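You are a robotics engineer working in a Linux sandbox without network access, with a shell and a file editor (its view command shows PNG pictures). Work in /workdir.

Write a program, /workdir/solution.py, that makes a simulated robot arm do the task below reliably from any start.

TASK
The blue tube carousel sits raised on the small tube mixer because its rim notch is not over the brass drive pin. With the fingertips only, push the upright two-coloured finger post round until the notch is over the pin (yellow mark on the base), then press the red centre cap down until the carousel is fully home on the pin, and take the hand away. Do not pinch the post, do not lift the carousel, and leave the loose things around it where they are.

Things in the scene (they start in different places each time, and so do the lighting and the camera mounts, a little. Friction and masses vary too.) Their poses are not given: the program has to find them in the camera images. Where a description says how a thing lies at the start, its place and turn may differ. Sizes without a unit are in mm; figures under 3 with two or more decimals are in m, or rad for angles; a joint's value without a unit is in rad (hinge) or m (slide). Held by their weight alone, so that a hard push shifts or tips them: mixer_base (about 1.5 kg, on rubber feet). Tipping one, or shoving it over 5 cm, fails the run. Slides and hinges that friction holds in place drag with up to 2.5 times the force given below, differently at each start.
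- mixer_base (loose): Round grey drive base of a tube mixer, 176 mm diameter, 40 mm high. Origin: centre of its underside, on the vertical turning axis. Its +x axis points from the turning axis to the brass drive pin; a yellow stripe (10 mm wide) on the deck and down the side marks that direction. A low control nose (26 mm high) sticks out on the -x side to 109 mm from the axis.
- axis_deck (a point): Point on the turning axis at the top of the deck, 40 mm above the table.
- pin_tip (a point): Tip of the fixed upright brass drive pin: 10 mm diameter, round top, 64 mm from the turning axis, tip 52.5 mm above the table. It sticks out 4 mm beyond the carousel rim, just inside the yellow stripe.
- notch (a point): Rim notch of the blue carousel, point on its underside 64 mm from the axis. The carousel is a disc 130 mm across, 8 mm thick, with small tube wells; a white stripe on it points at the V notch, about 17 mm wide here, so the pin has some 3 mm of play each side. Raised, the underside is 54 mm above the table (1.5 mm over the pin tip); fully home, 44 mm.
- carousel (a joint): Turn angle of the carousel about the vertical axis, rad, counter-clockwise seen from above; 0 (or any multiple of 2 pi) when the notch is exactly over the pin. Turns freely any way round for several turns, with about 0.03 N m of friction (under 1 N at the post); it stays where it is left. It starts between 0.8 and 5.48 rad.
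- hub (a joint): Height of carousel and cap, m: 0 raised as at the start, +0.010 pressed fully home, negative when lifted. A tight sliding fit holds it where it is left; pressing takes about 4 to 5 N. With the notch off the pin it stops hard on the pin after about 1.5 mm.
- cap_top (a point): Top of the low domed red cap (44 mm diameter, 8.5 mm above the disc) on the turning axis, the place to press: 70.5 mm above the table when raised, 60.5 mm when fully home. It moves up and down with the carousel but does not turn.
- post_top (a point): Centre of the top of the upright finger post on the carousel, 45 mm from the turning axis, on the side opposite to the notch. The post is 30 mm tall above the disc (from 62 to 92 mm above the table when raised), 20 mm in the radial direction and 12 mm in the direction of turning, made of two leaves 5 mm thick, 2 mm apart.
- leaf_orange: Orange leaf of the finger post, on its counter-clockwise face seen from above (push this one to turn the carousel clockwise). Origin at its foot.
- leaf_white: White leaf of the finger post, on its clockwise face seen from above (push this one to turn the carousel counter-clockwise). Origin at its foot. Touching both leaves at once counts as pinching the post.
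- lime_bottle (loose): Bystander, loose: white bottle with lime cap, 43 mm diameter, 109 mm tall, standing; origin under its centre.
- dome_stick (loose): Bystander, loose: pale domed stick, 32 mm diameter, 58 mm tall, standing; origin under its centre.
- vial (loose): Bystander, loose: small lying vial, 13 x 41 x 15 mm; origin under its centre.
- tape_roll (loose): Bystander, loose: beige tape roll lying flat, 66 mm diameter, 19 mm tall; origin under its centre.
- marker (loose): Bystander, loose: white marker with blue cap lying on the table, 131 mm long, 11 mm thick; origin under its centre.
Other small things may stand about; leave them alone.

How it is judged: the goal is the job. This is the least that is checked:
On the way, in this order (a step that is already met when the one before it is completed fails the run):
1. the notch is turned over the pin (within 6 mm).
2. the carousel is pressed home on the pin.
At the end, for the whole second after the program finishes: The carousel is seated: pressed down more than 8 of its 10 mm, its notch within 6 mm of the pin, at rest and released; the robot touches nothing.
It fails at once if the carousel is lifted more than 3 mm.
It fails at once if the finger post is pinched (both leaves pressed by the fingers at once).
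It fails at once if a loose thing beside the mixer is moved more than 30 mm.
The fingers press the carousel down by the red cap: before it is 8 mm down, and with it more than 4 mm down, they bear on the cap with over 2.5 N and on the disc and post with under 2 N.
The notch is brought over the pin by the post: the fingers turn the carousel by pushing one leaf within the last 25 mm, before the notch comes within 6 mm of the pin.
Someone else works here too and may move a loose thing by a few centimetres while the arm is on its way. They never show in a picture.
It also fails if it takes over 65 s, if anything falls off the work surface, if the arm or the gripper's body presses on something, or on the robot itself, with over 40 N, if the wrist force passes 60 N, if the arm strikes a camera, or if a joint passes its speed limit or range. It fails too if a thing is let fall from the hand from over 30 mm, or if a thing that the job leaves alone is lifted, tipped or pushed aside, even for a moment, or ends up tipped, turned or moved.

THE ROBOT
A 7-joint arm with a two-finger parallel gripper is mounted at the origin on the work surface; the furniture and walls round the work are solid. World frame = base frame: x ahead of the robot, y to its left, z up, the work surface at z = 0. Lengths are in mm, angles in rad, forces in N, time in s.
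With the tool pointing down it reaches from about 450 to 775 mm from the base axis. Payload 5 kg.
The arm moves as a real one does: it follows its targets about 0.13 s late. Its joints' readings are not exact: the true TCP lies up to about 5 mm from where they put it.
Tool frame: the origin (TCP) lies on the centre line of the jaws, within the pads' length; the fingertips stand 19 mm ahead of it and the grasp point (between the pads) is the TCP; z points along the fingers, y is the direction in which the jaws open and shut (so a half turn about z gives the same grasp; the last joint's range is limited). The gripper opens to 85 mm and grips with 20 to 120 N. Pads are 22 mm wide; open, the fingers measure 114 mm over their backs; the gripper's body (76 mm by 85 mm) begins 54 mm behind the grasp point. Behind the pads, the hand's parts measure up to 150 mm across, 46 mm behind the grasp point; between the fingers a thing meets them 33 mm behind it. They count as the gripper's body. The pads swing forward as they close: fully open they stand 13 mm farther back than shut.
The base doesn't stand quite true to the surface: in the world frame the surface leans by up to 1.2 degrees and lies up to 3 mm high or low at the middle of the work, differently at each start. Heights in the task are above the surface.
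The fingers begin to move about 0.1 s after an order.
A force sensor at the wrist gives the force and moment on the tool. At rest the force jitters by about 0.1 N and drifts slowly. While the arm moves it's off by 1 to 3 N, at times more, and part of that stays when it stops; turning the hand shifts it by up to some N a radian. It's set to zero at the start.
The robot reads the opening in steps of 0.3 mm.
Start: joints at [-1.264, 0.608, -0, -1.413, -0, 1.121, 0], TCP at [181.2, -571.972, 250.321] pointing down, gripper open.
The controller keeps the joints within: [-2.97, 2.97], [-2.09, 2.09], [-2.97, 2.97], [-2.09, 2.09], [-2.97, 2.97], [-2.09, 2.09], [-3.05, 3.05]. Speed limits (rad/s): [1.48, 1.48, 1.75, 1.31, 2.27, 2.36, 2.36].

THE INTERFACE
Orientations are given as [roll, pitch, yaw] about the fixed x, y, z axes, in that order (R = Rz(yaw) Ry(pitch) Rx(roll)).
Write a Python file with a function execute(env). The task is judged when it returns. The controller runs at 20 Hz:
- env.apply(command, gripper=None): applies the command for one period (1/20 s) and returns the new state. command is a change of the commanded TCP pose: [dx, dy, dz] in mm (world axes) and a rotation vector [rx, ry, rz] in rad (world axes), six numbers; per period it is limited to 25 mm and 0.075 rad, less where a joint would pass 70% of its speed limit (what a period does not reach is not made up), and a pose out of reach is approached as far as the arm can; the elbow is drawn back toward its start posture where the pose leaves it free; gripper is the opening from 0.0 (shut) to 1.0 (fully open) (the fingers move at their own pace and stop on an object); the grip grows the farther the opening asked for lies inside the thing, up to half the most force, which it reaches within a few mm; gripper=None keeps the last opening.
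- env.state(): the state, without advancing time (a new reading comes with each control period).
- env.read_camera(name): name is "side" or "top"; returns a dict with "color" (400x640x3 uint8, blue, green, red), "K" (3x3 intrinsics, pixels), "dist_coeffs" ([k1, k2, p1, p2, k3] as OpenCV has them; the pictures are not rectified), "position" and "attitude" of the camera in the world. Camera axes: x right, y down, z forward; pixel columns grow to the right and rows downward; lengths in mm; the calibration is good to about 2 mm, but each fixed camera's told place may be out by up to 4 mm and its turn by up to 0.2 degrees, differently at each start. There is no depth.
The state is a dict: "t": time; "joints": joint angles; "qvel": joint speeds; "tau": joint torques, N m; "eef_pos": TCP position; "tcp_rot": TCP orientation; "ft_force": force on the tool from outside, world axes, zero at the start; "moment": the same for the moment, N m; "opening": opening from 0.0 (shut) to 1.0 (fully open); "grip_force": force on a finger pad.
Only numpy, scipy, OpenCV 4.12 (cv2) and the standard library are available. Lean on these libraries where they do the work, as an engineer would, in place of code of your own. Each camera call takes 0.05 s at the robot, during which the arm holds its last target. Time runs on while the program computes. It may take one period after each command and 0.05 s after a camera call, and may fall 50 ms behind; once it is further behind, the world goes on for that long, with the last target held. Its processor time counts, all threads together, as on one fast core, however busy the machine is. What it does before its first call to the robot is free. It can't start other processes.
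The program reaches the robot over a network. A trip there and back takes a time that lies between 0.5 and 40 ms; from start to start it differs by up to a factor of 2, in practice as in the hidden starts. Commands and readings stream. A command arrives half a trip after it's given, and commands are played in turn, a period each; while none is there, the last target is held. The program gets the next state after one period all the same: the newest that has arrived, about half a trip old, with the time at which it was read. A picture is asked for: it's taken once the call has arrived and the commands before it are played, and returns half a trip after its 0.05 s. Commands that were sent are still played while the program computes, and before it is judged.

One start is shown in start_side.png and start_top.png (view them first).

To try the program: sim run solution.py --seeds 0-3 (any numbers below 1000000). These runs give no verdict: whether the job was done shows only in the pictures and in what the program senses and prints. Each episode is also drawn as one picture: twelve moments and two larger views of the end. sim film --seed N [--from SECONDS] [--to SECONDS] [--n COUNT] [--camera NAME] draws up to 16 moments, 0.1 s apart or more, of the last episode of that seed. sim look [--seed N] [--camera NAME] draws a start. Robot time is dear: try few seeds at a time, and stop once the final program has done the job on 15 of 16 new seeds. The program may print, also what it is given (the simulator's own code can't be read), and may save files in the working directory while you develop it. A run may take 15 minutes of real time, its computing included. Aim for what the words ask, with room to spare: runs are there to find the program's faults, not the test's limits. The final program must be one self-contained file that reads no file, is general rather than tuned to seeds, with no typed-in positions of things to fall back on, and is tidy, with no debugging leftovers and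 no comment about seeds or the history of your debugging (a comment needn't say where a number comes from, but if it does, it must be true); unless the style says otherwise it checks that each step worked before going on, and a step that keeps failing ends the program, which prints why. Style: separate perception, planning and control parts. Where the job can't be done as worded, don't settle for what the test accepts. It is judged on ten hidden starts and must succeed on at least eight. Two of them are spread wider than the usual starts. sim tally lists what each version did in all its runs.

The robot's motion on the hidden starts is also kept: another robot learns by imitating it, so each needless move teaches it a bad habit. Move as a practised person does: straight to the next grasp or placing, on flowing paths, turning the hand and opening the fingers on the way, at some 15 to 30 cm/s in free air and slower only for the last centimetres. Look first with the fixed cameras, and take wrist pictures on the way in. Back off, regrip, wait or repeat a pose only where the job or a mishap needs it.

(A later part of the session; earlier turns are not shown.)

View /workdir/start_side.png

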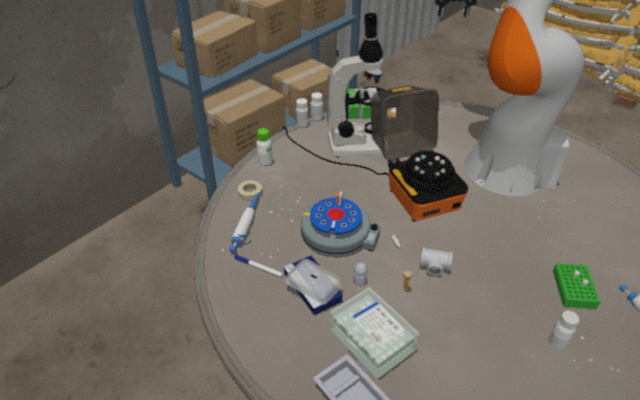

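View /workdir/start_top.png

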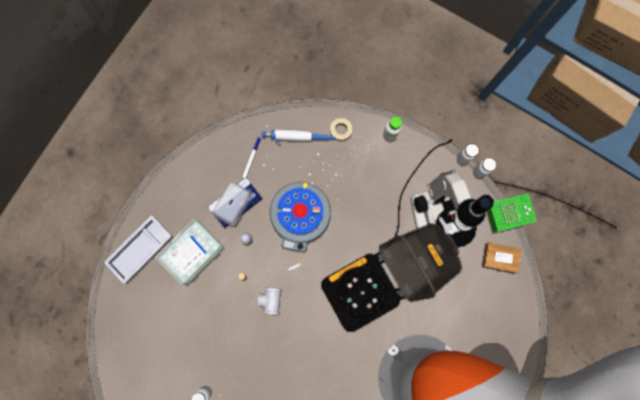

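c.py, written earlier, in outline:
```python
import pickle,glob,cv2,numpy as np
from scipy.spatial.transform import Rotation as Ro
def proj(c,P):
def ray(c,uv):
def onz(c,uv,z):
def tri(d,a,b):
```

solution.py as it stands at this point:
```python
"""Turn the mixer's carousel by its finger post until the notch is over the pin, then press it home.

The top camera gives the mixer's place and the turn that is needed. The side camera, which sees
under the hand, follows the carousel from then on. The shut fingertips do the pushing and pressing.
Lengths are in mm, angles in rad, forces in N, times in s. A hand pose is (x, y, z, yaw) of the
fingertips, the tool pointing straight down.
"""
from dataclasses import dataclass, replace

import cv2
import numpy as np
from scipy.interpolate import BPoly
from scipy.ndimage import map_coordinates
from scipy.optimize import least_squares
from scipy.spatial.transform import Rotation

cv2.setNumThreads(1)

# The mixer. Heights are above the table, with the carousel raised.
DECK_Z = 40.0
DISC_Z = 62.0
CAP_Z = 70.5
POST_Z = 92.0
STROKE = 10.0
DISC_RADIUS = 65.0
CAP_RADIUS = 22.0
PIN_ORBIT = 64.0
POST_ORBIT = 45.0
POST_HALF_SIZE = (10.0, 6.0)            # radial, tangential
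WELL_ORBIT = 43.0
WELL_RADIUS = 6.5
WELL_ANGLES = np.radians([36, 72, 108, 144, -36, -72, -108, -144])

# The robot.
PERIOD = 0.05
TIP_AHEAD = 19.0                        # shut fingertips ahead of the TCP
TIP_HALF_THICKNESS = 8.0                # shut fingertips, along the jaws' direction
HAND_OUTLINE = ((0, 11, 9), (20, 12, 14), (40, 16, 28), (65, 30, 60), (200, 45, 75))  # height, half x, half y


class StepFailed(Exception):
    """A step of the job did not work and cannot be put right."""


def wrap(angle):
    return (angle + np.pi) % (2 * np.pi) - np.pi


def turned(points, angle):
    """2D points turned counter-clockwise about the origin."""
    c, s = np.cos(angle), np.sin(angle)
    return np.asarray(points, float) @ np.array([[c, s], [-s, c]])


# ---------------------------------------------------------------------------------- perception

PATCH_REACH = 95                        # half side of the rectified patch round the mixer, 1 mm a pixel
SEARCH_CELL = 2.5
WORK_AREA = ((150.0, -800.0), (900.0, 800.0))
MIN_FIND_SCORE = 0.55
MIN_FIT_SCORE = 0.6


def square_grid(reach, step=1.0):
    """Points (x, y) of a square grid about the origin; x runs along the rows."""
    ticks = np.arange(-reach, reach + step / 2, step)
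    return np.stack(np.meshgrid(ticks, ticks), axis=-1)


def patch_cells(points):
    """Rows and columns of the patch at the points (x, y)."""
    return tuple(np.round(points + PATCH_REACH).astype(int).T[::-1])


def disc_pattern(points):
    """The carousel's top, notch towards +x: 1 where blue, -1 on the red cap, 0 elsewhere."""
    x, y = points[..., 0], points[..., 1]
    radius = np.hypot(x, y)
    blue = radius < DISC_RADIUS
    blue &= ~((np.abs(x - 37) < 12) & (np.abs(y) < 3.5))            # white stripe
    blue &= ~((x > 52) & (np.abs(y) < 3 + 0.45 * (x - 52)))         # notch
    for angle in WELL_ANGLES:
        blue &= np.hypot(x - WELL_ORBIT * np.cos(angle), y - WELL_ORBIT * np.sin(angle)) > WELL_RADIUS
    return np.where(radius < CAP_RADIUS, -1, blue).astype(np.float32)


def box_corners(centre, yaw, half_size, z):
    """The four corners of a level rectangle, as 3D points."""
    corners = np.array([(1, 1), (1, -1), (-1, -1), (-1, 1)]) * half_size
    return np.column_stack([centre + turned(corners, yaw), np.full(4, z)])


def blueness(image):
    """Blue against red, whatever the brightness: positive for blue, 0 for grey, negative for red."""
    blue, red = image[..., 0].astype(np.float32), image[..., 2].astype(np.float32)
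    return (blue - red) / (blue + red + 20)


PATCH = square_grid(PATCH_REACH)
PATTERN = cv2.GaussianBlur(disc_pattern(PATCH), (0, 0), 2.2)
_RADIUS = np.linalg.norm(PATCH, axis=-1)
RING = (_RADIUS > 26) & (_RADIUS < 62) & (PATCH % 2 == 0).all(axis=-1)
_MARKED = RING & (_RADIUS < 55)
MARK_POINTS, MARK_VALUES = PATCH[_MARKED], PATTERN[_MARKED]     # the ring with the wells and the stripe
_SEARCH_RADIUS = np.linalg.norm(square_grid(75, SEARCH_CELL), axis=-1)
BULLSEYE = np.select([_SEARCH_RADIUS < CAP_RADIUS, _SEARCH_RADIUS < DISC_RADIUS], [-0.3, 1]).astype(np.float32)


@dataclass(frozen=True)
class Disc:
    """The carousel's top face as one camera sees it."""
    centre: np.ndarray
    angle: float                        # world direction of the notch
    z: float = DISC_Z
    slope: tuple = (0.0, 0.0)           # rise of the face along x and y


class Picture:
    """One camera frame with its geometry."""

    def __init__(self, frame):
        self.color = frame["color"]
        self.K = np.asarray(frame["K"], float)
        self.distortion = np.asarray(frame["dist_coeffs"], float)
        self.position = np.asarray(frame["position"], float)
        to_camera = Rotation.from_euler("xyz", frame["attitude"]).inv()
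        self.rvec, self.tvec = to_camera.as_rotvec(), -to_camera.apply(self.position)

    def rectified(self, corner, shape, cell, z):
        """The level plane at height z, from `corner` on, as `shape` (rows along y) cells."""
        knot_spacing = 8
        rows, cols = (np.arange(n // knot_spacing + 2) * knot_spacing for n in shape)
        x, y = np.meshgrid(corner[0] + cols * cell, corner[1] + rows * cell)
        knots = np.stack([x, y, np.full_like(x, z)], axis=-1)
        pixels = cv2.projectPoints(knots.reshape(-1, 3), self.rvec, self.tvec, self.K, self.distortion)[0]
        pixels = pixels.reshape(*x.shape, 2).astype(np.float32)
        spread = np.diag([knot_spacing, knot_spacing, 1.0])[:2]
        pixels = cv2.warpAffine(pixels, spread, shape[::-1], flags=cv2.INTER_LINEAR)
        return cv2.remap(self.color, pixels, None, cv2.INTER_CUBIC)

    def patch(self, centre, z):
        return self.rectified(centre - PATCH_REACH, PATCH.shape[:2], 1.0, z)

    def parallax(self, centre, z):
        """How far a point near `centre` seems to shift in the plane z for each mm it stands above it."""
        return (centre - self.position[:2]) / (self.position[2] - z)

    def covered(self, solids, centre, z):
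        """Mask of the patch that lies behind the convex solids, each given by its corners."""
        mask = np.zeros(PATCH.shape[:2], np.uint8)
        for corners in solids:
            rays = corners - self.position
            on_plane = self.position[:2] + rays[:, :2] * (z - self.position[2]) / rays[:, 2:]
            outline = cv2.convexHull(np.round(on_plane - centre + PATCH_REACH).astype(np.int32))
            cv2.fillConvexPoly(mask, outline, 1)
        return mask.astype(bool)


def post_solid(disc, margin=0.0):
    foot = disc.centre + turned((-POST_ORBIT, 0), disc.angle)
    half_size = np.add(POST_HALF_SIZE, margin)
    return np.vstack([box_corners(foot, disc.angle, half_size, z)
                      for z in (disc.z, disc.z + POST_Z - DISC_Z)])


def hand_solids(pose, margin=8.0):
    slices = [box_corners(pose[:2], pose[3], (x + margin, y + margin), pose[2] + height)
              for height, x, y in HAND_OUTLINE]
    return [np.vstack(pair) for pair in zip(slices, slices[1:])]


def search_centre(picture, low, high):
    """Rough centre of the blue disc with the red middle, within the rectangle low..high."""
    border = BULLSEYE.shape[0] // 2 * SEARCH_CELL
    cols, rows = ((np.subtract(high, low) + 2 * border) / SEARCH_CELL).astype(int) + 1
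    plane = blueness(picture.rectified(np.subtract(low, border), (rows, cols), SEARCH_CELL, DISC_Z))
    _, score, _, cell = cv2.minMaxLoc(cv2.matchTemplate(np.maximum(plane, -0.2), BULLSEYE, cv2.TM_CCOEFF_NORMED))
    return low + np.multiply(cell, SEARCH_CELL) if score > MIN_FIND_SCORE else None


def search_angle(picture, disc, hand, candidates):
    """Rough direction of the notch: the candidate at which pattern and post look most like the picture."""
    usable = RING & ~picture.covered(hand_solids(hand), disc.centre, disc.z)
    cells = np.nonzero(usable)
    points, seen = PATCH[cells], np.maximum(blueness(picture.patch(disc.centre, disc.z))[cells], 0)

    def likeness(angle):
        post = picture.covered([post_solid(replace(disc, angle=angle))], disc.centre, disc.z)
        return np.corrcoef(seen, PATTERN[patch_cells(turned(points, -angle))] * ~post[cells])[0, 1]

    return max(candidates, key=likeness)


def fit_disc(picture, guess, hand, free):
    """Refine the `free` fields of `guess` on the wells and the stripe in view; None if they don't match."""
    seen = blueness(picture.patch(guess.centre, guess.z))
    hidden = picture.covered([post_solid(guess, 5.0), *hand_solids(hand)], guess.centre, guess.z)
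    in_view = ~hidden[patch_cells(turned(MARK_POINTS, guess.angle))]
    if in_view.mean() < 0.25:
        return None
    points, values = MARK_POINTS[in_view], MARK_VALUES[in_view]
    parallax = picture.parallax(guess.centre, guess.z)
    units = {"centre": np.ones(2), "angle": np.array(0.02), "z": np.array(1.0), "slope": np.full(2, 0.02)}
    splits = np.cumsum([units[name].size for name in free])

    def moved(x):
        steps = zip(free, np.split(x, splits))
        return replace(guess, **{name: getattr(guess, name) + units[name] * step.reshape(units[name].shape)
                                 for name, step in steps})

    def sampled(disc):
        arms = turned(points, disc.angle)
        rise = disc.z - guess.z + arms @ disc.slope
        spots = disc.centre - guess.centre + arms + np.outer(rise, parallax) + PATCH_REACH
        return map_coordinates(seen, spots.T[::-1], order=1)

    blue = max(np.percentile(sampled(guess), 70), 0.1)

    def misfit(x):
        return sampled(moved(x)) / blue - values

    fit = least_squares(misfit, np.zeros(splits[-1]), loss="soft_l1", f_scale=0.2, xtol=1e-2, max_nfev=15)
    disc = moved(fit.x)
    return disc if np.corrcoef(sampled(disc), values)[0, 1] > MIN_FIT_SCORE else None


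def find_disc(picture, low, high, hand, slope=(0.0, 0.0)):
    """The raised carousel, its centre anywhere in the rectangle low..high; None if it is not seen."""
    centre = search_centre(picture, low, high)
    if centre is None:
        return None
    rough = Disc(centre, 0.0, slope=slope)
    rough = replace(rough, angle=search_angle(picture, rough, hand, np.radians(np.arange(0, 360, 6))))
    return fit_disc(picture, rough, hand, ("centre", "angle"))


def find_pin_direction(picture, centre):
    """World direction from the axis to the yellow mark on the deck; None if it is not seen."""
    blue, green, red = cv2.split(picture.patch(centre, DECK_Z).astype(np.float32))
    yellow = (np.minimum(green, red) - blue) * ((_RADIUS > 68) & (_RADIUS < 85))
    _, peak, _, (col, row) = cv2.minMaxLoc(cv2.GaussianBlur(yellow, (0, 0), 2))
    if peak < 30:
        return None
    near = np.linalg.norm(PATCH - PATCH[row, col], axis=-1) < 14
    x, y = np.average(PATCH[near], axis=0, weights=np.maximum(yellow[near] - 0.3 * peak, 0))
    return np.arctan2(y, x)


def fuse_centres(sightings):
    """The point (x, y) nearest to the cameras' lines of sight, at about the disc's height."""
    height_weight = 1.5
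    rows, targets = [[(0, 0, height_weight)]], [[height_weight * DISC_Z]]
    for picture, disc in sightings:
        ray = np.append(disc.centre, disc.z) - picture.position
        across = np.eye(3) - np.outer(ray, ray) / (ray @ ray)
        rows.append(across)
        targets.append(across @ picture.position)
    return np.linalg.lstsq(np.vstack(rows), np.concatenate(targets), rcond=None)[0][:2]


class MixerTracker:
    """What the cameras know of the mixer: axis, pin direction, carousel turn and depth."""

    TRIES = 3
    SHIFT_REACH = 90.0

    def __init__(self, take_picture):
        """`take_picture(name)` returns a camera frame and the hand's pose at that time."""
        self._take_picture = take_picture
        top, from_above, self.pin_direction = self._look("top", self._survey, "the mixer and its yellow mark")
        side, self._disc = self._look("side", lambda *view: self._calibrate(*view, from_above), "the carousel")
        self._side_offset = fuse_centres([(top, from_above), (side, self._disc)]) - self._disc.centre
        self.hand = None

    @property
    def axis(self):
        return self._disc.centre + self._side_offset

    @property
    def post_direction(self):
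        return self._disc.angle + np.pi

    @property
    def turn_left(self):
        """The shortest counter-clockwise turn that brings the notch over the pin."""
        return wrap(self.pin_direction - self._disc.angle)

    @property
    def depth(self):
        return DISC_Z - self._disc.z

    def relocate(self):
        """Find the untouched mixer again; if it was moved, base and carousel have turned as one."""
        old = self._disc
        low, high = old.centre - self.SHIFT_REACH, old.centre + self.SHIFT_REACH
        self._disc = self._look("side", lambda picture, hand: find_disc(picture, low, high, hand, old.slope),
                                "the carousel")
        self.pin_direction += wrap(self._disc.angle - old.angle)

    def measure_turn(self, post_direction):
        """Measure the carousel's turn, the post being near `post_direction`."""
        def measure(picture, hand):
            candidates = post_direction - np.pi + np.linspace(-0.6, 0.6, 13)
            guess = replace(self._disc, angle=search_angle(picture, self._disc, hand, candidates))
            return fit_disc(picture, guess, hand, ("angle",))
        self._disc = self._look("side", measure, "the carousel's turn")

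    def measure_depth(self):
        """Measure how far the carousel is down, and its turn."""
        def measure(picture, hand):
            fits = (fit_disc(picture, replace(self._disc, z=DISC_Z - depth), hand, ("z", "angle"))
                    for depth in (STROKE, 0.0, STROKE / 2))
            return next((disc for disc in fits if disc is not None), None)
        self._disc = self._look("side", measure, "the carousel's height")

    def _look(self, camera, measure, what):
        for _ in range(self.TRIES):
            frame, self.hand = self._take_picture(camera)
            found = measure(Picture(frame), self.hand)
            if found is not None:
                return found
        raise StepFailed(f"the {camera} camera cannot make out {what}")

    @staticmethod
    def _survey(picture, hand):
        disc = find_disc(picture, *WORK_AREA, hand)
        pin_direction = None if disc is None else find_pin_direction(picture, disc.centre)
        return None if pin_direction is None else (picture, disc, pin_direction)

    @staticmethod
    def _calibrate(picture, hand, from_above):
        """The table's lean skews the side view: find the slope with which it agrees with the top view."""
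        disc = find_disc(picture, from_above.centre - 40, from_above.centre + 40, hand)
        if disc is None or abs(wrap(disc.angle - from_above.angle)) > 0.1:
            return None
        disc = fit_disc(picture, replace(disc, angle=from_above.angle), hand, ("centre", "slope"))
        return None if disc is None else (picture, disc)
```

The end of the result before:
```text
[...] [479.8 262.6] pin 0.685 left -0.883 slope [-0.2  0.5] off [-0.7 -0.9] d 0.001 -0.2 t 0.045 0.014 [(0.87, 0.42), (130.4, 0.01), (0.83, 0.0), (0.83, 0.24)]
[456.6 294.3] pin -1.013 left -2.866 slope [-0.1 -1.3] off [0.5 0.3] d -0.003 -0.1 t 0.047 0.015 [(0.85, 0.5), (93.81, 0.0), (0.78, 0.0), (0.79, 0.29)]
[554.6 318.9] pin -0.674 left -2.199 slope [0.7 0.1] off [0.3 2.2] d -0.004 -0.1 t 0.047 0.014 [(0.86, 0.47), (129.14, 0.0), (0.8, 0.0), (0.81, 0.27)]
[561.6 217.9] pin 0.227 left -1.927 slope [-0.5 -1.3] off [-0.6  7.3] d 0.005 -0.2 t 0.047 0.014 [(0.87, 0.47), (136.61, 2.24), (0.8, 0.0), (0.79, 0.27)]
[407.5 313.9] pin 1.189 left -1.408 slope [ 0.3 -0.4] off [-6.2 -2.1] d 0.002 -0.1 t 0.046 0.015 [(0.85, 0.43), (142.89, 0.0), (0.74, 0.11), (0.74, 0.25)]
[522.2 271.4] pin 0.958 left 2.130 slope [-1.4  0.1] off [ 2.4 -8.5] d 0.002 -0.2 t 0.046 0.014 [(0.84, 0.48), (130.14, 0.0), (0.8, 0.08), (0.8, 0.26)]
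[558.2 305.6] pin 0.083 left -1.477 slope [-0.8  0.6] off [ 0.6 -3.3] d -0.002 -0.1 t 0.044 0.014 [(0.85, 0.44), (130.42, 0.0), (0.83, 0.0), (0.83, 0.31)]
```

```bash
cd /workdir; sed -i 's/^MIN_FIND_SCORE = 0.55/MIN_FIND_SCORE = 0.45/; s/import BPoly/import BSpline/' solution.py; cat >> solution.py <<'E'


# ------------------------------------------------------------------------------------ planning

CRUISE_Z = 430.0                        # clears the tall instruments on the table
HOVER_Z = 190.0                         # the hand does not yet hide the carousel from the side camera
OVER_POST_Z = POST_Z + 25.0
PUSH_Z = 76.0                           # half way up the post
OVER_CAP_Z = CAP_Z + 12.0
PUSH_ORBIT = 46.0
LEAD_IN = 0.42                          # the fingers come down this angle short of the post
WRIST_RANGE = 2.9                       # most yaw of the hand away from the arm's own direction


def spline(points, samples=200):
    """Smooth path from the first pose to the last that rounds off the ones between."""
    degree = min(2, len(points) - 1)
    knots = np.r_[np.zeros(degree), np.linspace(0, 1, len(points) - degree + 1), np.ones(degree)]
    return BSpline(knots, np.array(points, float), degree)(np.linspace(0, 1, samples))


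def at_height(pose, z):
    return np.array([pose[0], pose[1], z, pose[3]])


def azimuth(point):
    return np.arctan2(point[1], point[0])


class Push:
    """Hand poses that keep the back of the shut fingers flat on one leaf of the post.

    Poses are indexed by the travel: the angle the post has been pushed through, in the push's sense.
    """

    def __init__(self, axis, post_direction, turn, hand_yaw):
        self.axis, self.post_direction = axis, post_direction
        self.sense, self.length = np.sign(turn), abs(turn)
        self._stand_off = np.array([PUSH_ORBIT, -self.sense * (POST_HALF_SIZE[1] + TIP_HALF_THICKNESS)])
        self._first_yaw = min(wrap(post_direction) + np.pi * np.arange(-2, 3),
                              key=lambda yaw: self._yaw_cost(yaw, hand_yaw))

    def _yaw_cost(self, yaw, hand_yaw):
        """Of the equivalent half turns, take the nearest that leaves the wrist room for the whole push."""
        first, last = np.abs(yaw + self.sense * np.array([0, self.length + 0.2]) - azimuth(self.axis))
        return 100 * max(first - WRIST_RANGE, 0) + 200 * max(last - WRIST_RANGE, 0) + abs(yaw - hand_yaw)

    def post_at(self, travel):
        return self.post_direction + self.sense * travel

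    def pose(self, travel, z=PUSH_Z):
        xy = self.axis + turned(self._stand_off, self.post_at(travel))
        yaw = self._first_yaw + self.sense * max(travel, 0)
        return np.array([*xy, z, np.clip(yaw, azimuth(xy) - WRIST_RANGE, azimuth(xy) + WRIST_RANGE)])

    def travel_of(self, pose, near):
        """The travel, close to `near`, at which the hand has this pose."""
        direction = azimuth(pose[:2] - self.axis) - azimuth(self._stand_off)
        return near + self.sense * wrap(direction - self.post_at(near))

    def hover(self):
        return self.pose(-LEAD_IN, HOVER_Z)

    def descent(self, start):
        """From above, down behind the post and round up to its leaf."""
        return spline([start, self.pose(-LEAD_IN, (start[2] + OVER_POST_Z) / 2), self.pose(-LEAD_IN, POST_Z),
                       self.pose(-LEAD_IN), self.pose(-LEAD_IN / 2), self.pose(0)])

    def arc(self, first, last):
        return np.array([self.pose(travel) for travel in np.linspace(first, last, 80)])

    def to_cap(self, travel):
        """Off the leaf and inwards to the point over the cap, coming in from above."""
        start = self.pose(travel)
        clear = self.pose(travel - 0.2, OVER_CAP_Z + 4)
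        clear[:2] += 0.2 * (self.axis - clear[:2])
        clear[3] = start[3]
        end = np.array([*self.axis, OVER_CAP_Z, start[3]])
        return spline([start, clear, at_height(end, OVER_CAP_Z + 8), end])


def swing_path(start, goal):
    """Round the robot's base, up over the instruments and down on to the goal."""
    first, last = (np.array([azimuth(pose), np.hypot(*pose[:2]), *pose[2:]]) for pose in (start, goal))
    way = [at_height(first + share * (last - first), CRUISE_Z) for share in (0.35, 0.7, 1.0)]
    direction, radius, z, yaw = spline([first, *way, last]).T
    return np.column_stack([radius * np.cos(direction), radius * np.sin(direction), z, yaw])


def rise_path(start, z):
    return spline([start, at_height(start, z)])


# ------------------------------------------------------------------------------------- control

FREE_SPEED = 280.0
NEAR_SPEED = 130.0
PUSH_SPEED = 60.0
FINISH_SPEED = 20.0
PRESS_SPEED = 9.0
ACCELERATION = 500.0
YAW_RATE = 1.3
BUMP_FORCE = 15.0                       # more than this outside the press is a collision
TOUCH_FORCE = 2.0
HOME_FORCE = 17.0                       # beyond the tightest sliding fit
TURN_TOLERANCE = 1.2 / PIN_ORBIT
NOTCH_PLAY = 3.0 / PIN_ORBIT


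class Arm:
    """Streams hand poses to the robot, the fingers shut throughout."""

    def __init__(self, env):
        self._env = env
        self._state = env.state()
        self.target = self.pose
        self._speed = 0.0

    @property
    def pose(self):
        x, y, z = self._state["eef_pos"]
        return np.array([x, y, z - TIP_AHEAD, self._state["tcp_rot"][2]])

    @property
    def force(self):
        return np.array(self._state["ft_force"])

    def take_picture(self, camera):
        before = self.pose
        frame = self._env.read_camera(camera)
        self._state = self._env.state()
        return frame, np.append((before[:3] + self.pose[:3]) / 2, before[3])

    def step(self, target):
        dx, dy, dz, dyaw = target - self.target
        self._state = self._env.apply([dx, dy, dz, 0.0, 0.0, dyaw], gripper=0.0)
        self.target = np.array(target)

    def follow(self, path, speed, end_speed=0.0):
        """Run along the path, speeding up and slowing down evenly; stop at a collision."""
        steps = np.diff(path, axis=0)
        lengths = np.maximum(np.linalg.norm(steps[:, :3], axis=1), np.abs(steps[:, 3]) * speed / YAW_RATE)
        stations = np.r_[0, np.cumsum(lengths)]
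        free_force, done = self.force, 0.0
        while done < stations[-1]:
            left = stations[-1] - done
            change = ACCELERATION * PERIOD
            braking = np.sqrt(end_speed ** 2 + 2 * ACCELERATION * left + change ** 2 / 4) - change / 2
            self._speed = min(self._speed + change, speed, max(braking, end_speed, PRESS_SPEED))
            done += self._speed * PERIOD
            if end_speed > 0 and done > stations[-1] + self._speed * PERIOD / 2:
                break
            self.step(np.array([np.interp(done, stations, column) for column in path.T]))
            if np.linalg.norm(self.force) > max(np.linalg.norm(free_force), 3.0) + BUMP_FORCE:
                raise StepFailed("the hand ran into something")
        self._speed = end_speed

    def settle(self, periods=4):
        for _ in range(periods):
            self.step(self.target)

    def press_down(self, lowest):
        """Sink until the fingers meet a hard stop; returns whether they did before the height `lowest`."""
        free_force = self.force[2]
        while self.target[2] > lowest:
            load = self.force[2] - free_force
            if load > HOME_FORCE:
                return True
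            self.step(self.target - (0, 0, PRESS_SPEED * PERIOD, 0))
        return False


def plan_push(arm, mixer):
    return Push(mixer.axis, mixer.post_direction, mixer.turn_left, arm.target[3])


def turn_carousel(arm, mixer, push):
    """Push the post until the notch is over the pin; returns the hand's travel at the end."""
    arm.follow(push.descent(arm.target), NEAR_SPEED, PUSH_SPEED)
    goal = push.length

    def advance(travel, speed, end_speed):
        now = push.travel_of(arm.target, near=(goal - push.length) if advance.at is None else advance.at)
        if travel > now:
            arm.follow(push.arc(now, travel), speed, end_speed)
        advance.at = max(travel, now)
    advance.at = None

    def look():
        mixer.measure_turn(push.post_at(advance.at + push.length - goal))
        g = push.travel_of(mixer.hand, advance.at) + push.sense * mixer.turn_left
        print(f"look at {advance.at:.3f} hand {push.travel_of(mixer.hand, advance.at):.3f} left {push.sense*mixer.turn_left:.3f} goal {g:.3f} nominal {push.length:.3f}")
        return g

    advance(goal - 0.35, PUSH_SPEED, 35)
    goal = look()
    advance(goal - 0.08, 35, 12)
    goal = look()
    advance(goal, 12, 0)
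    for _ in range(3):
        arm.settle()
        goal = look()
        if push.sense * mixer.turn_left < TURN_TOLERANCE:
            break
        advance(goal, 12, 0)
    return advance.at


def execute(env):
    arm = Arm(env)
    try:
        mixer = MixerTracker(arm.take_picture)
        print("axis", mixer.axis, "pin", mixer.pin_direction, "left", mixer.turn_left)
        arm.follow(swing_path(arm.target, plan_push(arm, mixer).hover()), FREE_SPEED, NEAR_SPEED)
        mixer.relocate()
        print("axis", mixer.axis, "pin", mixer.pin_direction, "left", mixer.turn_left)
        push = plan_push(arm, mixer)
        travel = turn_carousel(arm, mixer, push)
        arm.follow(push.to_cap(travel), 80, PRESS_SPEED)
        print(arm.press_down(CAP_Z - STROKE - 18), arm.pose)
        arm.follow(rise_path(arm.target, 150), NEAR_SPEED)
        arm.settle()
        mixer.measure_depth()
        print("depth", mixer.depth, "left", mixer.turn_left)
    except StepFailed as reason:
        print("Stopped:", reason)
E
cat > tail.py <<'E'

_real=execute
def execute(env):
    import pickle,time,os
    L={'s':[],'p':[]}
    class W:
        def state(s): return env.state()
        def apply(s,c,gripper=None):
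            r=env.apply(c,gripper=gripper); L['s'].append((np.array(c),r)); return r
        def read_camera(s,n):
            a=env.state(); f=env.read_camera(n); L['p'].append((n,f,a,env.state(),len(L['s']))); return f
    try: _real(W())
    finally:
        os.makedirs('logs',exist_ok=True)
        k='%d'%abs(L['p'][0][1]['position'][0]*1000); print('log',k)
        pickle.dump(L,open('logs/%s.pkl'%k,'wb'))
E
cat > clr.py <<'E'
import numpy as np, solution as S
obs=[(434,-63,20,405),(440,-55,38,340),(490,-40,30,295),(545,-25,30,285),(395,30,10,240),(380,90,10,200),(300,20,60,240)]
for g in [(400,300),(360,300),(480,150),(520,130),(600,150),(620,380),(430,200),(400,420)]:
    P=S.swing_path(np.array([181,-572,231,-1.26]),np.array([*g,190,0.]))
    c=[]
    for x,y,r,z in obs:
        d=np.hypot(P[:,0]-x,P[:,1]-y)-r
        c.append(min(np.hypot(np.maximum(d-w,0),np.maximum(P[:,2]+h-z,0)).min() for h,w in((0,15),(30,40),(60,80))))
    print(g,np.round(c),np.linalg.norm(np.diff(P[:,:3],axis=0),axis=1).sum().round())
E
python clr.py
```

```text
(400, 300) [ 69. 100. 135. 145. 180. 131. 158.] 1263.0
(360, 300) [ 56.  94. 135. 145. 183. 131. 147.] 1264.0
(480, 150) [62. 86. 79. 76. 58. 57. 83.] 1093.0
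(520, 130) [ 77.  79.  62.  46.  71.  75. 106.] 1084.0
(600, 150) [113. 137. 108.  73. 148. 147. 187.] 1137.0
(620, 380) [162. 190. 198. 173. 323. 291. 342.] 1406.0
(430, 200) [ 49.  92. 135. 142.  84.  59.  83.] 1141.0
(400, 420) [ 99. 129. 145. 145. 252. 246. 272.] 1420.0
```

```bash
cd /workdir; cat solution.py tail.py > dev.py; sim run dev.py --seeds 0-1 --film; ls pics
```

```text
seed 0: ran (13.12 s)
  peaks (forces smoothed over 0.04 s; joint_speed as a share of its limit): {'wrist_N': 26.93, 'joint_speed': 0.44}
  printed:
    axis [530.56167458 190.10671848] pin -1.2568279319546058 left 1.6737086041818277
    axis [530.65784858 190.1468603 ] pin -1.2516019973944998 left 1.6737086041818277
    look at 1.324 hand 1.219 left 0.345 goal 1.564 nominal 1.674
    look at 1.484 hand 1.430 left 0.119 goal 1.549 nominal 1.674
    look at 1.549 hand 1.545 left -0.015 goal 1.531 nominal 1.674
    True [530.73905694 190.30951334  64.20118085   1.76581973]
    depth 10.370524804322905 left -0.024872461467271734
    log 293252
seed 1: ran (7.97 s)
  peaks (forces smoothed over 0.04 s; joint_speed as a share of its limit): {'wrist_N': 2.33, 'joint_speed': 0.42}
  printed:
    axis [524.8507034  219.47621696] pin -1.293262905938287 left 0.9377067097670366
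    axis [524.83395699 219.71686932] pin -1.297053913889942 left 0.9377067097670366
    look at 0.588 hand 0.490 left 0.249 goal 0.740 nominal 0.938
    Stopped: the side camera cannot make out the carousel's turn
    log 317845
seed 0 drawn, picture: /workdir/pics/film_14_0.png
seed 1 drawn, picture: /workdir/pics/film_14_1.png
2 run
film_14_0.png
film_14_1.png
```

View /workdir/pics/film_14_0.png

```bash
cd /workdir; cat > lv.py <<'E'
import sys,pickle,cv2,numpy as np, solution as S
from c import cap,proj
rows=[]
for k in sys.argv[1:]:
    L=pickle.load(open(f'logs/{k}.pkl','rb'))
    P=[p for p in L['p'] if p[0]=='side']
    uv=cap(P[1][1]['color']); T=[]
    for n,f,a,b,i in P[1:]:
        im=cv2.resize(cv2.getRectSubPix(f['color'],(80,100),tuple(uv.round()+[.5,-9.5])),None,fx=4,fy=4,interpolation=cv2.INTER_CUBIC)
        pose=np.r_[b['eef_pos']-[0,0,19],b['tcp_rot'][2]]
        for s in S.hand_solids(pose,0):
            q=(proj(f,s)-uv.round()+[39,59]+.5)*4
            cv2.polylines(im,[cv2.convexHull(q.astype(np.int32))],True,(0,255,0),1)
        cv2.putText(im,f"{k} {a['t']:.2f}-{b['t']:.2f}",(2,390),0,.5,(255,255,255))
        T.append(im)
    T=T[:5]+T[5:][-1:]
    rows.append(np.hstack(T+[0*T[0]]*(6-len(T))))
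cv2.imwrite('lv.png',np.vstack(rows))
E
cat > ls.py <<'E'
import sys,pickle,numpy as np
L=pickle.load(open(f'logs/{sys.argv[1]}.pkl','rb')); t0=float(sys.argv[2]); t1=float(sys.argv[3])
np.set_printoptions(precision=2,suppress=True,linewidth=200)
T=L['p'][0][2]['eef_pos'].copy()
for i,(c,s) in enumerate(L['s']):
    for p in L['p']:
        if p[4]==i and t0<s['t']<t1: print('   pic',p[0],p[2]['t'],p[3]['t'])
    T+=c[:3]
    if t0<s['t']<t1: print(f"{s['t']:.3f}",T-[0,0,19],s['eef_pos']-T,s['ft_force'],round(s['opening'],3),round(s['grip_force'],1))
E
python lv.py 293252 317845; python ls.py 293252 4.5 14
```

View /workdir/lv.png

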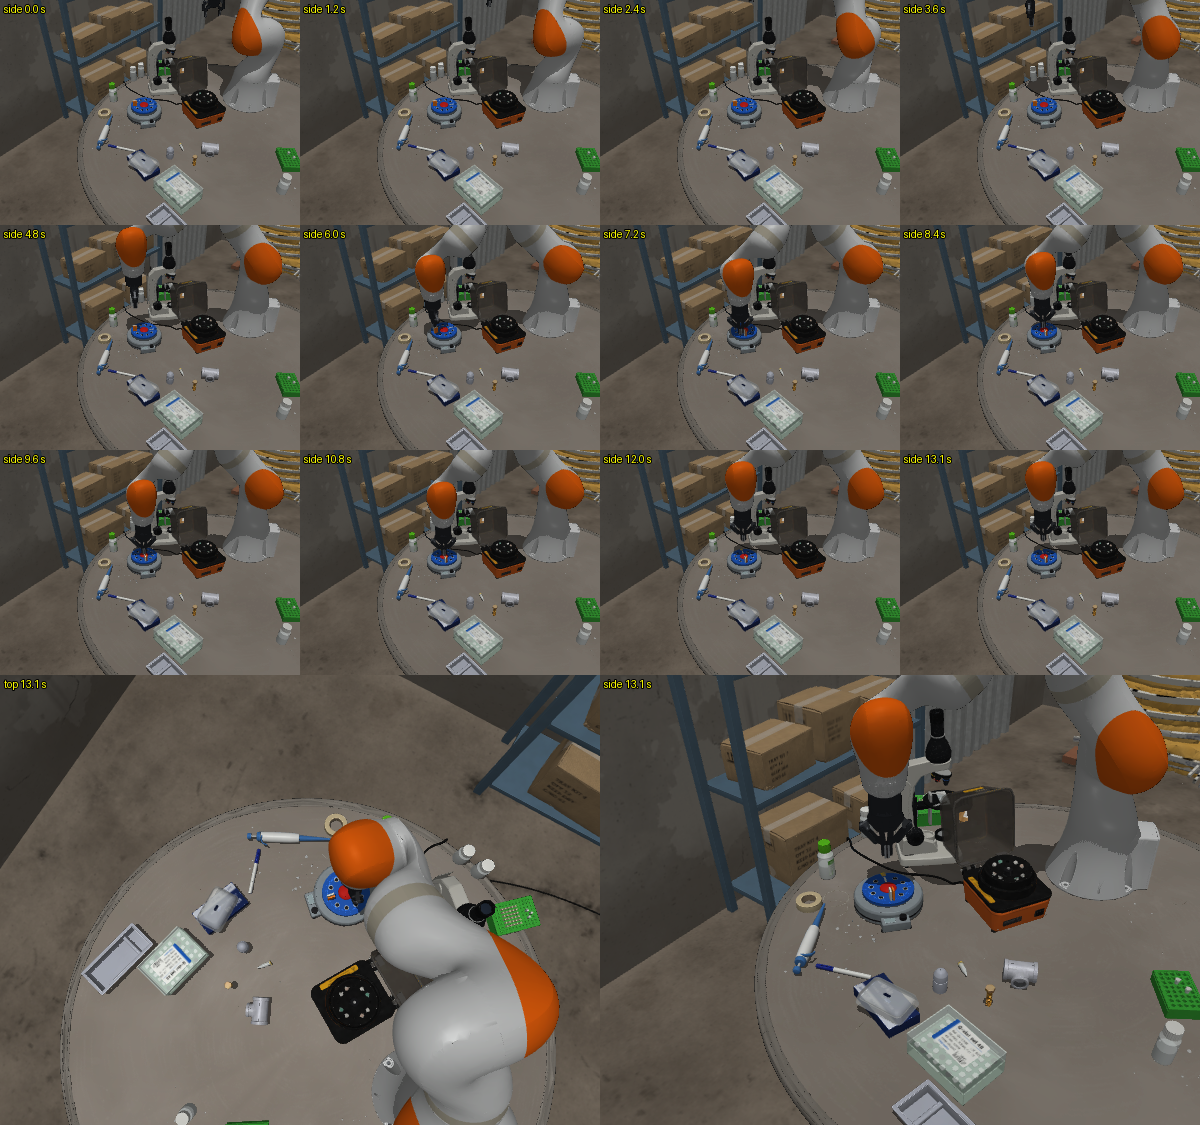

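```text
4.508 [572.66 166.86 192.34] [ 0.32 -0.53 22.95] [-1.38 -0.66 -1.44] 0.0 0.0
   pic side 4.5083 4.575
4.625 [572.7  166.9  185.84] [-0.17 -0.15 11.63] [-1.6  -1.21 -1.41] 0.0 0.0
4.675 [572.73 166.95 179.34] [-0.06 -0.11 13.85] [-1.61 -0.92  0.67] 0.0 0.0
4.725 [572.76 166.98 172.84] [ 0.02 -0.06 15.3 ] [-1.51 -0.66  0.49] 0.0 0.0
4.775 [572.79 167.02 166.34] [ 0.05 -0.05 16.  ] [-1.98 -1.45  0.48] 0.0 0.0
4.825 [572.81 167.05 159.84] [ 0.03 -0.04 16.31] [-1.35 -0.74 -0.5 ] 0.0 0.0
4.875 [572.83 167.07 153.34] [ 0.02 -0.03 16.44] [-1.6  -1.1  -0.23] 0.0 0.0
4.925 [572.85 167.09 146.84] [ 0.03 -0.03 16.5 ] [-1.3  -0.4   0.14] 0.0 0.0
4.975 [572.86 167.11 140.34] [ 0.03 -0.01 16.53] [-1.59 -1.24 -0.32] 0.0 0.0
5.025 [572.87 167.12 133.84] [ 0.04 -0.01 16.54] [-1.33 -0.9  -0.06] 0.0 0.0
5.075 [572.87 167.13 127.34] [ 0.05  0.01 16.55] [-1.62 -1.49 -0.68] 0.0 0.0
5.125 [572.87 167.13 120.84] [ 0.1   0.04 16.58] [-2.52 -0.93 -0.61] 0.0 0.0
5.175 [572.87 167.13 114.34] [ 0.08  0.04 16.56] [-2.1  -1.9  -0.33] 0.0 0.0
5.225 [572.87 167.13 107.84] [ 0.05  0.04 16.52] [-0.74 -1.33  0.03] 0.0 0.0
5.275 [572.87 167.13 101.34] [ 0.05  0.04 16.52] [-1.64 -1.31 -0.3 ] 0.0 0.0
5.325 [572.87 167.13  94.84] [ 0.06  0.05 16.55] [-1.88 -0.56 -1.05] 0.0 0.0
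5.375 [572.87 167.13  88.34] [ 0.07  0.05 16.56] [-1.63 -0.4   0.1 ] 0.0 0.0
5.425 [572.92 167.23  81.84] [ 0.03 -0.06 16.55] [-1.82 -0.91 -0.36] 0.0 0.0
5.475 [574.05 169.96  76.39] [-1.09 -2.74 15.52] [-1.94 -1.2  -0.13] 0.0 0.0
5.525 [576.25 176.01  76.  ] [-3.02 -8.17  9.7 ] [-2.13 -2.6  -0.62] 0.0 0.0
5.575 [577.55 181.22  76.  ] [ -3.52 -11.14   4.96] [-2.16 -2.19 -1.72] 0.0 0.0
5.625 [578.38 185.25  76.  ] [ -3.09 -11.28   2.34] [-1.85 -1.02 -1.5 ] 0.0 0.0
5.675 [578.7  188.23  76.  ] [-2.12 -9.8   1.04] [-0.8  -0.63 -0.29] 0.0 0.0
5.725 [578.73 191.23  76.  ] [-1.2  -8.63  0.47] [-2.16 -3.47  0.58] -0.0 1.2
5.775 [578.57 194.22  76.  ] [-0.53 -8.18  0.17] [-2.79 -3.65  0.77] -0.0 1.0
5.825 [578.22 197.2   76.  ] [ 0.11 -8.02  0.05] [-1.84 -3.78  0.9 ] -0.0 0.9
5.875 [577.69 200.15  76.  ] [ 0.66 -7.84 -0.01] [-1.66 -3.83  1.37] -0.0 0.9
5.925 [576.97 203.07  76.  ] [ 1.18 -7.72 -0.03] [-1.15 -3.22  2.24] -0.0 0.9
5.975 [576.08 205.93  76.  ] [ 1.69 -7.59 -0.02] [-1.13 -3.61  2.36] -0.0 0.9
6.025 [575.   208.73  76.  ] [ 2.2  -7.45 -0.  ] [-1.21 -2.79  2.58] -0.0 1.0
6.075 [573.76 211.46  76.  ] [ 2.69 -7.29  0.02] [-0.78 -2.37  2.19] -0.0 1.0
6.125 [572.35 214.11  76.  ] [ 3.18 -7.1   0.03] [-0.38 -2.82  2.15] -0.0 1.0
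6.175 [570.77 216.66  76.  ] [ 3.64 -6.86  0.05] [-0.45 -3.04  3.25] -0.0 1.0
6.225 [569.04 219.11  76.  ] [ 4.09 -6.6   0.07] [-0.46 -3.65  2.21] -0.0 1.1
6.275 [567.16 221.44  76.  ] [ 4.51 -6.31  0.08] [-0.06 -2.28  2.28] -0.0 1.1
6.325 [565.14 223.66  76.  ] [ 4.92 -6.02  0.09] [ 0.08 -2.65  2.98] -0.0 1.1
6.375 [562.98 225.74  76.  ] [ 5.27 -5.68  0.07] [ 1.47 -1.99  1.69] -0.0 1.1
6.425 [560.7  227.69  76.  ] [ 5.63 -5.33  0.09] [ 0.25 -1.71  1.43] -0.0 1.1
6.475 [558.3  229.49  76.  ] [ 5.97 -4.97  0.1 ] [ 0.77 -1.3   2.22] -0.0 1.1
6.525 [555.79 231.14  76.  ] [ 6.28 -4.57  0.11] [ 0.78 -2.3   1.75] -0.0 1.1
6.575 [553.19 232.62  76.  ] [ 6.56 -4.16  0.12] [ 0.77 -1.3   2.02] -0.0 1.1
6.625 [550.49 233.95  76.  ] [ 6.82 -3.74  0.12] [ 0.88 -0.94  2.24] -0.0 1.1
6.675 [547.72 235.1   76.  ] [ 7.05 -3.3   0.12] [ 1.32 -0.85  2.37] -0.0 1.1
6.725 [546.07 235.69  76.  ] [ 6.07 -2.48  0.12] [ 1.66 -0.76  2.4 ] -0.0 1.1
   pic side 6.725 6.7833
6.833 [544.4  236.22  76.  ] [ 3.35 -1.01  0.12] [ 0.9  -1.4   1.64] -0.0 1.0
6.883 [542.71 236.69  76.  ] [ 3.87 -1.05  0.13] [ 1.81 -1.07  2.51] -0.0 1.1
6.933 [541.01 237.1   76.  ] [ 4.22 -1.01  0.13] [ 1.28 -0.98  2.18] -0.0 1.1
6.983 [539.3  237.45  76.  ] [ 4.41 -0.89  0.13] [ 1.1  -0.9   1.73] -0.0 1.1
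7.033 [538.6  237.57  76.  ] [ 3.5  -0.59  0.12] [ 1.43 -1.8   1.57] -0.0 1.1
   pic side 7.0333 7.1
7.150 [538.   237.67  76.  ] [ 1.52 -0.05  0.15] [ 0.79 -0.71  2.17] -0.0 1.0
7.200 [537.41 237.75  76.  ] [ 1.61 -0.12  0.13] [ 1.16 -0.33  1.67] -0.0 1.1
7.250 [536.82 237.83  76.  ] [ 1.65 -0.08  0.13] [ 1.13 -0.97  0.91] -0.0 1.0
7.300 [536.22 237.91  76.  ] [ 1.68 -0.06  0.12] [ 1.18 -1.45  1.32] -0.0 1.0
7.350 [535.62 237.97  76.  ] [ 1.69 -0.06  0.11] [ 1.41 -1.15  1.89] -0.0 1.0
7.400 [535.48 237.99  76.  ] [1.25 0.02 0.12] [ 1.01 -1.12  1.91] -0.0 1.0
7.450 [535.48 237.99  76.  ] [0.76 0.07 0.12] [ 1.07 -1.17  1.22] -0.0 1.0
7.500 [535.48 237.99  76.  ] [0.46 0.11 0.11] [ 1.26 -1.09  1.57] -0.0 1.0
7.550 [535.48 237.99  76.  ] [0.31 0.13 0.11] [ 1.38 -0.76  1.54] -0.0 1.0
7.600 [535.48 237.99  76.  ] [0.24 0.13 0.11] [ 1.39 -0.8   1.39] -0.0 1.0
   pic side 7.6 7.6583
7.708 [535.96 237.14  76.78] [-0.29  0.99 -0.66] [ 1.32 -0.56  1.11] -0.0 1.0
7.758 [536.83 235.35  78.3 ] [-1.08  2.61 -2.  ] [0.89 0.82 0.06] -0.0 1.0
7.808 [537.87 232.44  80.42] [-1.85  4.82 -3.54] [ 0.58  0.38 -1.93] -0.0 0.7
7.858 [538.62 229.08  82.45] [-1.98  6.6  -4.43] [ 0.52 -0.71 -0.44] -0.0 0.4
7.908 [538.97 225.5   84.19] [-1.62  7.85 -4.57] [-0.57 -0.97  0.02] -0.0 0.0
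7.958 [538.93 221.77  85.64] [-0.88  8.67 -4.24] [-0.98 -1.86 -0.11] 0.0 0.0
8.008 [538.54 217.96  86.79] [-0.09  9.18 -3.71] [-0.85 -2.18 -0.17] 0.0 0.0
8.058 [537.84 214.12  87.66] [ 0.84  9.52 -3.03] [ 0.36 -1.06 -0.6 ] -0.0 0.3
8.108 [536.88 210.29  88.28] [ 1.62  9.68 -2.37] [-0.49 -2.12  0.34] 0.0 0.0
8.158 [535.72 206.49  88.7 ] [ 2.26  9.69 -1.76] [-0.78 -2.32 -0.11] 0.0 0.0
8.208 [534.54 202.67  88.89] [ 2.66  9.71 -1.18] [-1.45 -1.84  0.68] 0.0 0.0
8.258 [533.36 198.85  88.78] [ 2.87  9.73 -0.52] [-0.13 -2.35  0.06] 0.0 0.0
8.308 [532.19 195.09  88.11] [2.96 9.68 0.45] [-1.04 -2.33  0.35] 0.0 0.0
8.358 [531.14 191.72  86.32] [2.88 9.26 2.19] [-0.89 -3.2   0.35] 0.0 0.0
8.408 [530.72 190.34  84.04] [2.22 6.97 3.89] [-1.09 -2.69  0.65] 0.0 0.0
8.458 [530.66 190.15  82.56] [1.35 4.04 4.09] [-1.06 -3.03  0.41] 0.0 0.0
8.508 [530.66 190.15  82.11] [0.68 2.05 2.94] [-0.89 -1.93 -0.5 ] 0.0 0.0
8.558 [530.66 190.15  81.66] [0.37 0.94 2.08] [-0.81 -2.51 -0.22] 0.0 0.0
8.608 [530.66 190.15  81.21] [0.14 0.4  1.57] [-0.92 -2.84 -0.67] 0.0 0.0
8.658 [530.66 190.15  80.76] [0.05 0.19 1.33] [-0.99 -2.7  -0.46] 0.0 0.0
8.708 [530.66 190.15  80.31] [0.02 0.08 1.22] [-0.8  -2.49  0.07] 0.0 0.0
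8.758 [530.66 190.15  79.86] [0.01 0.04 1.18] [-0.34 -1.99 -0.15] 0.0 0.0
8.808 [530.66 190.15  79.41] [-0.01  0.03  1.16] [-0.63 -2.2  -0.23] 0.0 0.0
8.858 [530.66 190.15  78.96] [-0.01  0.02  1.15] [-0.79 -2.17 -0.27] 0.0 0.0
8.908 [530.66 190.15  78.51] [-0.01  0.01  1.14] [-0.76 -2.36  0.02] 0.0 0.0
8.958 [530.66 190.15  78.06] [-0.01  0.01  1.14] [-0.88 -2.51  0.03] 0.0 0.0
9.008 [530.66 190.15  77.61] [-0.01  0.01  1.14] [-0.99 -2.44  0.17] 0.0 0.0
9.058 [530.66 190.15  77.16] [-0.01  0.01  1.14] [-1.33 -2.5  -0.1 ] 0.0 0.0
9.108 [530.66 190.15  76.71] [-0.01  0.01  1.14] [-1.23 -2.61 -0.13] 0.0 0.0
9.158 [530.66 190.15  76.26] [-0.01  0.01  1.13] [-0.75 -2.21  0.02] 0.0 0.0
9.208 [530.66 190.15  75.81] [-0.01  0.01  1.14] [-1.09 -2.64 -0.06] 0.0 0.0
9.258 [530.66 190.15  75.36] [-0.01  0.01  1.14] [-0.98 -2.38  0.34] 0.0 0.0
9.308 [530.66 190.15  74.91] [-0.01  0.01  1.14] [-0.82 -2.58  0.19] 0.0 0.0
9.358 [530.66 190.15  74.46] [-0.01  0.01  1.14] [-0.47 -1.9   0.02] 0.0 0.0
9.408 [530.66 190.15  74.01] [-0.02  0.    1.13] [-0.91 -2.17  0.14] 0.0 0.0
9.458 [530.66 190.15  73.56] [-0.01  0.01  1.14] [-0.94 -2.43  1.77] 0.0 1.0
9.508 [530.66 190.15  73.11] [0.06 0.03 1.27] [-2.41 -2.96  9.82] -0.0 5.0
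9.558 [530.66 190.15  72.66] [0.07 0.04 1.36] [-2.66 -2.97  9.9 ] -0.0 5.0
9.608 [530.66 190.15  72.21] [0.07 0.05 1.38] [-2.68 -3.2  10.1 ] -0.0 5.0
9.658 [530.66 190.15  71.76] [0.07 0.04 1.38] [-2.9  -3.44 10.04] -0.0 5.0
9.708 [530.66 190.15  71.31] [0.08 0.06 1.39] [-3.03 -3.14  9.7 ] -0.0 5.0
9.758 [530.66 190.15  70.86] [0.07 0.07 1.39] [-2.86 -3.17  9.93] -0.0 5.0
9.808 [530.66 190.15  70.41] [0.07 0.07 1.39] [-2.94 -3.13 10.1 ] -0.0 5.0
9.858 [530.66 190.15  69.96] [0.08 0.08 1.4 ] [-3.17 -2.75 10.07] -0.0 5.0
9.908 [530.66 190.15  69.51] [0.07 0.08 1.39] [-3.08 -2.71 10.25] -0.0 5.0
9.958 [530.66 190.15  69.06] [0.07 0.08 1.39] [-3.1  -2.92 10.24] -0.0 5.0
10.008 [530.66 190.15  68.61] [0.07 0.09 1.39] [-3.35 -2.65  9.96] -0.0 5.1
10.058 [530.66 190.15  68.16] [0.06 0.09 1.39] [-2.92 -1.99 10.19] -0.0 5.1
10.108 [530.66 190.15  67.71] [0.06 0.1  1.39] [-3.19 -2.07 10.29] -0.0 5.1
10.158 [530.66 190.15  67.26] [0.07 0.1  1.39] [-2.89 -1.74 10.14] -0.0 5.1
10.208 [530.66 190.15  66.81] [0.06 0.11 1.39] [-3.14 -1.98  9.84] -0.0 5.1
10.258 [530.66 190.15  66.36] [0.06 0.12 1.4 ] [-3.27 -2.09  9.89] -0.0 5.1
10.308 [530.66 190.15  65.91] [0.06 0.12 1.39] [-2.94 -2.36  9.92] -0.0 5.1
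10.358 [530.66 190.15  65.46] [0.06 0.12 1.4 ] [-3.01 -2.36 10.2 ] -0.0 5.1
10.408 [530.66 190.15  65.01] [0.06 0.13 1.4 ] [-3.3  -1.69 10.09] -0.0 5.1
10.458 [530.66 190.15  64.56] [0.06 0.14 1.4 ] [-3.   -1.58  9.86] -0.0 5.1
10.508 [530.66 190.15  64.11] [0.06 0.13 1.39] [-3.1  -1.48 10.08] -0.0 5.1
10.558 [530.66 190.15  63.66] [0.06 0.15 1.4 ] [-3.24 -1.41 10.06] -0.0 5.1
10.608 [530.66 190.15  63.21] [0.06 0.15 1.4 ] [-3.06 -1.72  9.96] -0.0 5.1
10.658 [530.66 190.15  62.76] [0.08 0.16 1.44] [-4.09 -2.33 19.5 ] -0.0 9.8
10.708 [530.66 190.15  64.46] [ 0.14  0.19 -0.47] [-7.07 -3.09 30.08] -0.0 15.4
10.758 [530.66 190.15  67.41] [ 0.1   0.17 -3.25] [-5.83 -2.63 18.33] -0.0 9.4
10.808 [530.66 190.15  71.61] [-0.02  0.11 -6.69] [-0.9 -2.5 -1.1] -0.0 0.0
10.858 [530.66 190.15  77.06] [ -0.1    0.   -10.09] [-1.07 -2.4  -1.26] 0.0 0.0
10.908 [530.66 190.15  83.56] [ -0.11  -0.04 -13.14] [ 0.01 -2.53 -1.52] 0.0 0.0
10.958 [530.66 190.15  90.06] [ -0.1   -0.04 -14.94] [ 0.01 -2.18 -1.4 ] 0.0 0.0
11.008 [530.66 190.15  96.56] [ -0.05  -0.03 -15.83] [-0.71 -2.49 -0.79] 0.0 0.0
11.058 [530.66 190.15 103.06] [  0.    -0.02 -16.24] [-0.38 -2.13 -0.1 ] 0.0 0.0
11.108 [530.66 190.15 109.56] [  0.04  -0.   -16.42] [-0.9  -2.98 -0.78] 0.0 0.0
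11.158 [530.66 190.15 116.06] [  0.06   0.   -16.51] [-1.42 -1.59 -1.02] 0.0 0.0
11.208 [530.66 190.15 122.56] [  0.07   0.01 -16.54] [-1.1  -1.51 -0.73] 0.0 0.0
11.258 [530.66 190.15 129.06] [  0.08   0.01 -16.56] [-1.3  -2.82 -0.  ] 0.0 0.0
11.308 [530.66 190.15 135.56] [  0.08   0.01 -16.57] [-0.79 -2.72 -0.11] 0.0 0.0
11.358 [530.66 190.15 140.98] [  0.09   0.01 -15.5 ] [-1.07 -2.65 -0.02] 0.0 0.0
11.408 [530.66 190.15 145.14] [  0.1    0.02 -13.42] [-0.35 -2.97 -0.62] 0.0 0.0
11.458 [530.66 190.15 148.06] [  0.13   0.04 -10.75] [-0.17 -2.69  0.03] 0.0 0.0
11.508 [530.66 190.15 149.72] [ 0.14  0.04 -7.79] [-0.64 -2.14 -0.03] 0.0 0.0
11.558 [530.66 190.15 150.  ] [ 0.14  0.04 -4.58] [-1.06 -2.28  1.  ] 0.0 0.0
11.608 [530.66 190.15 150.  ] [ 0.14  0.04 -2.3 ] [-1.15 -2.32  0.87] 0.0 0.0
11.658 [530.66 190.15 150.  ] [ 0.11  0.03 -1.06] [-0.76 -2.42  0.71] 0.0 0.0
11.708 [530.66 190.15 150.  ] [ 0.07  0.03 -0.49] [-0.62 -2.33  0.19] 0.0 0.0
11.758 [530.66 190.15 150.  ] [ 0.04  0.02 -0.22] [-0.63 -2.37  0.01] 0.0 0.0
```

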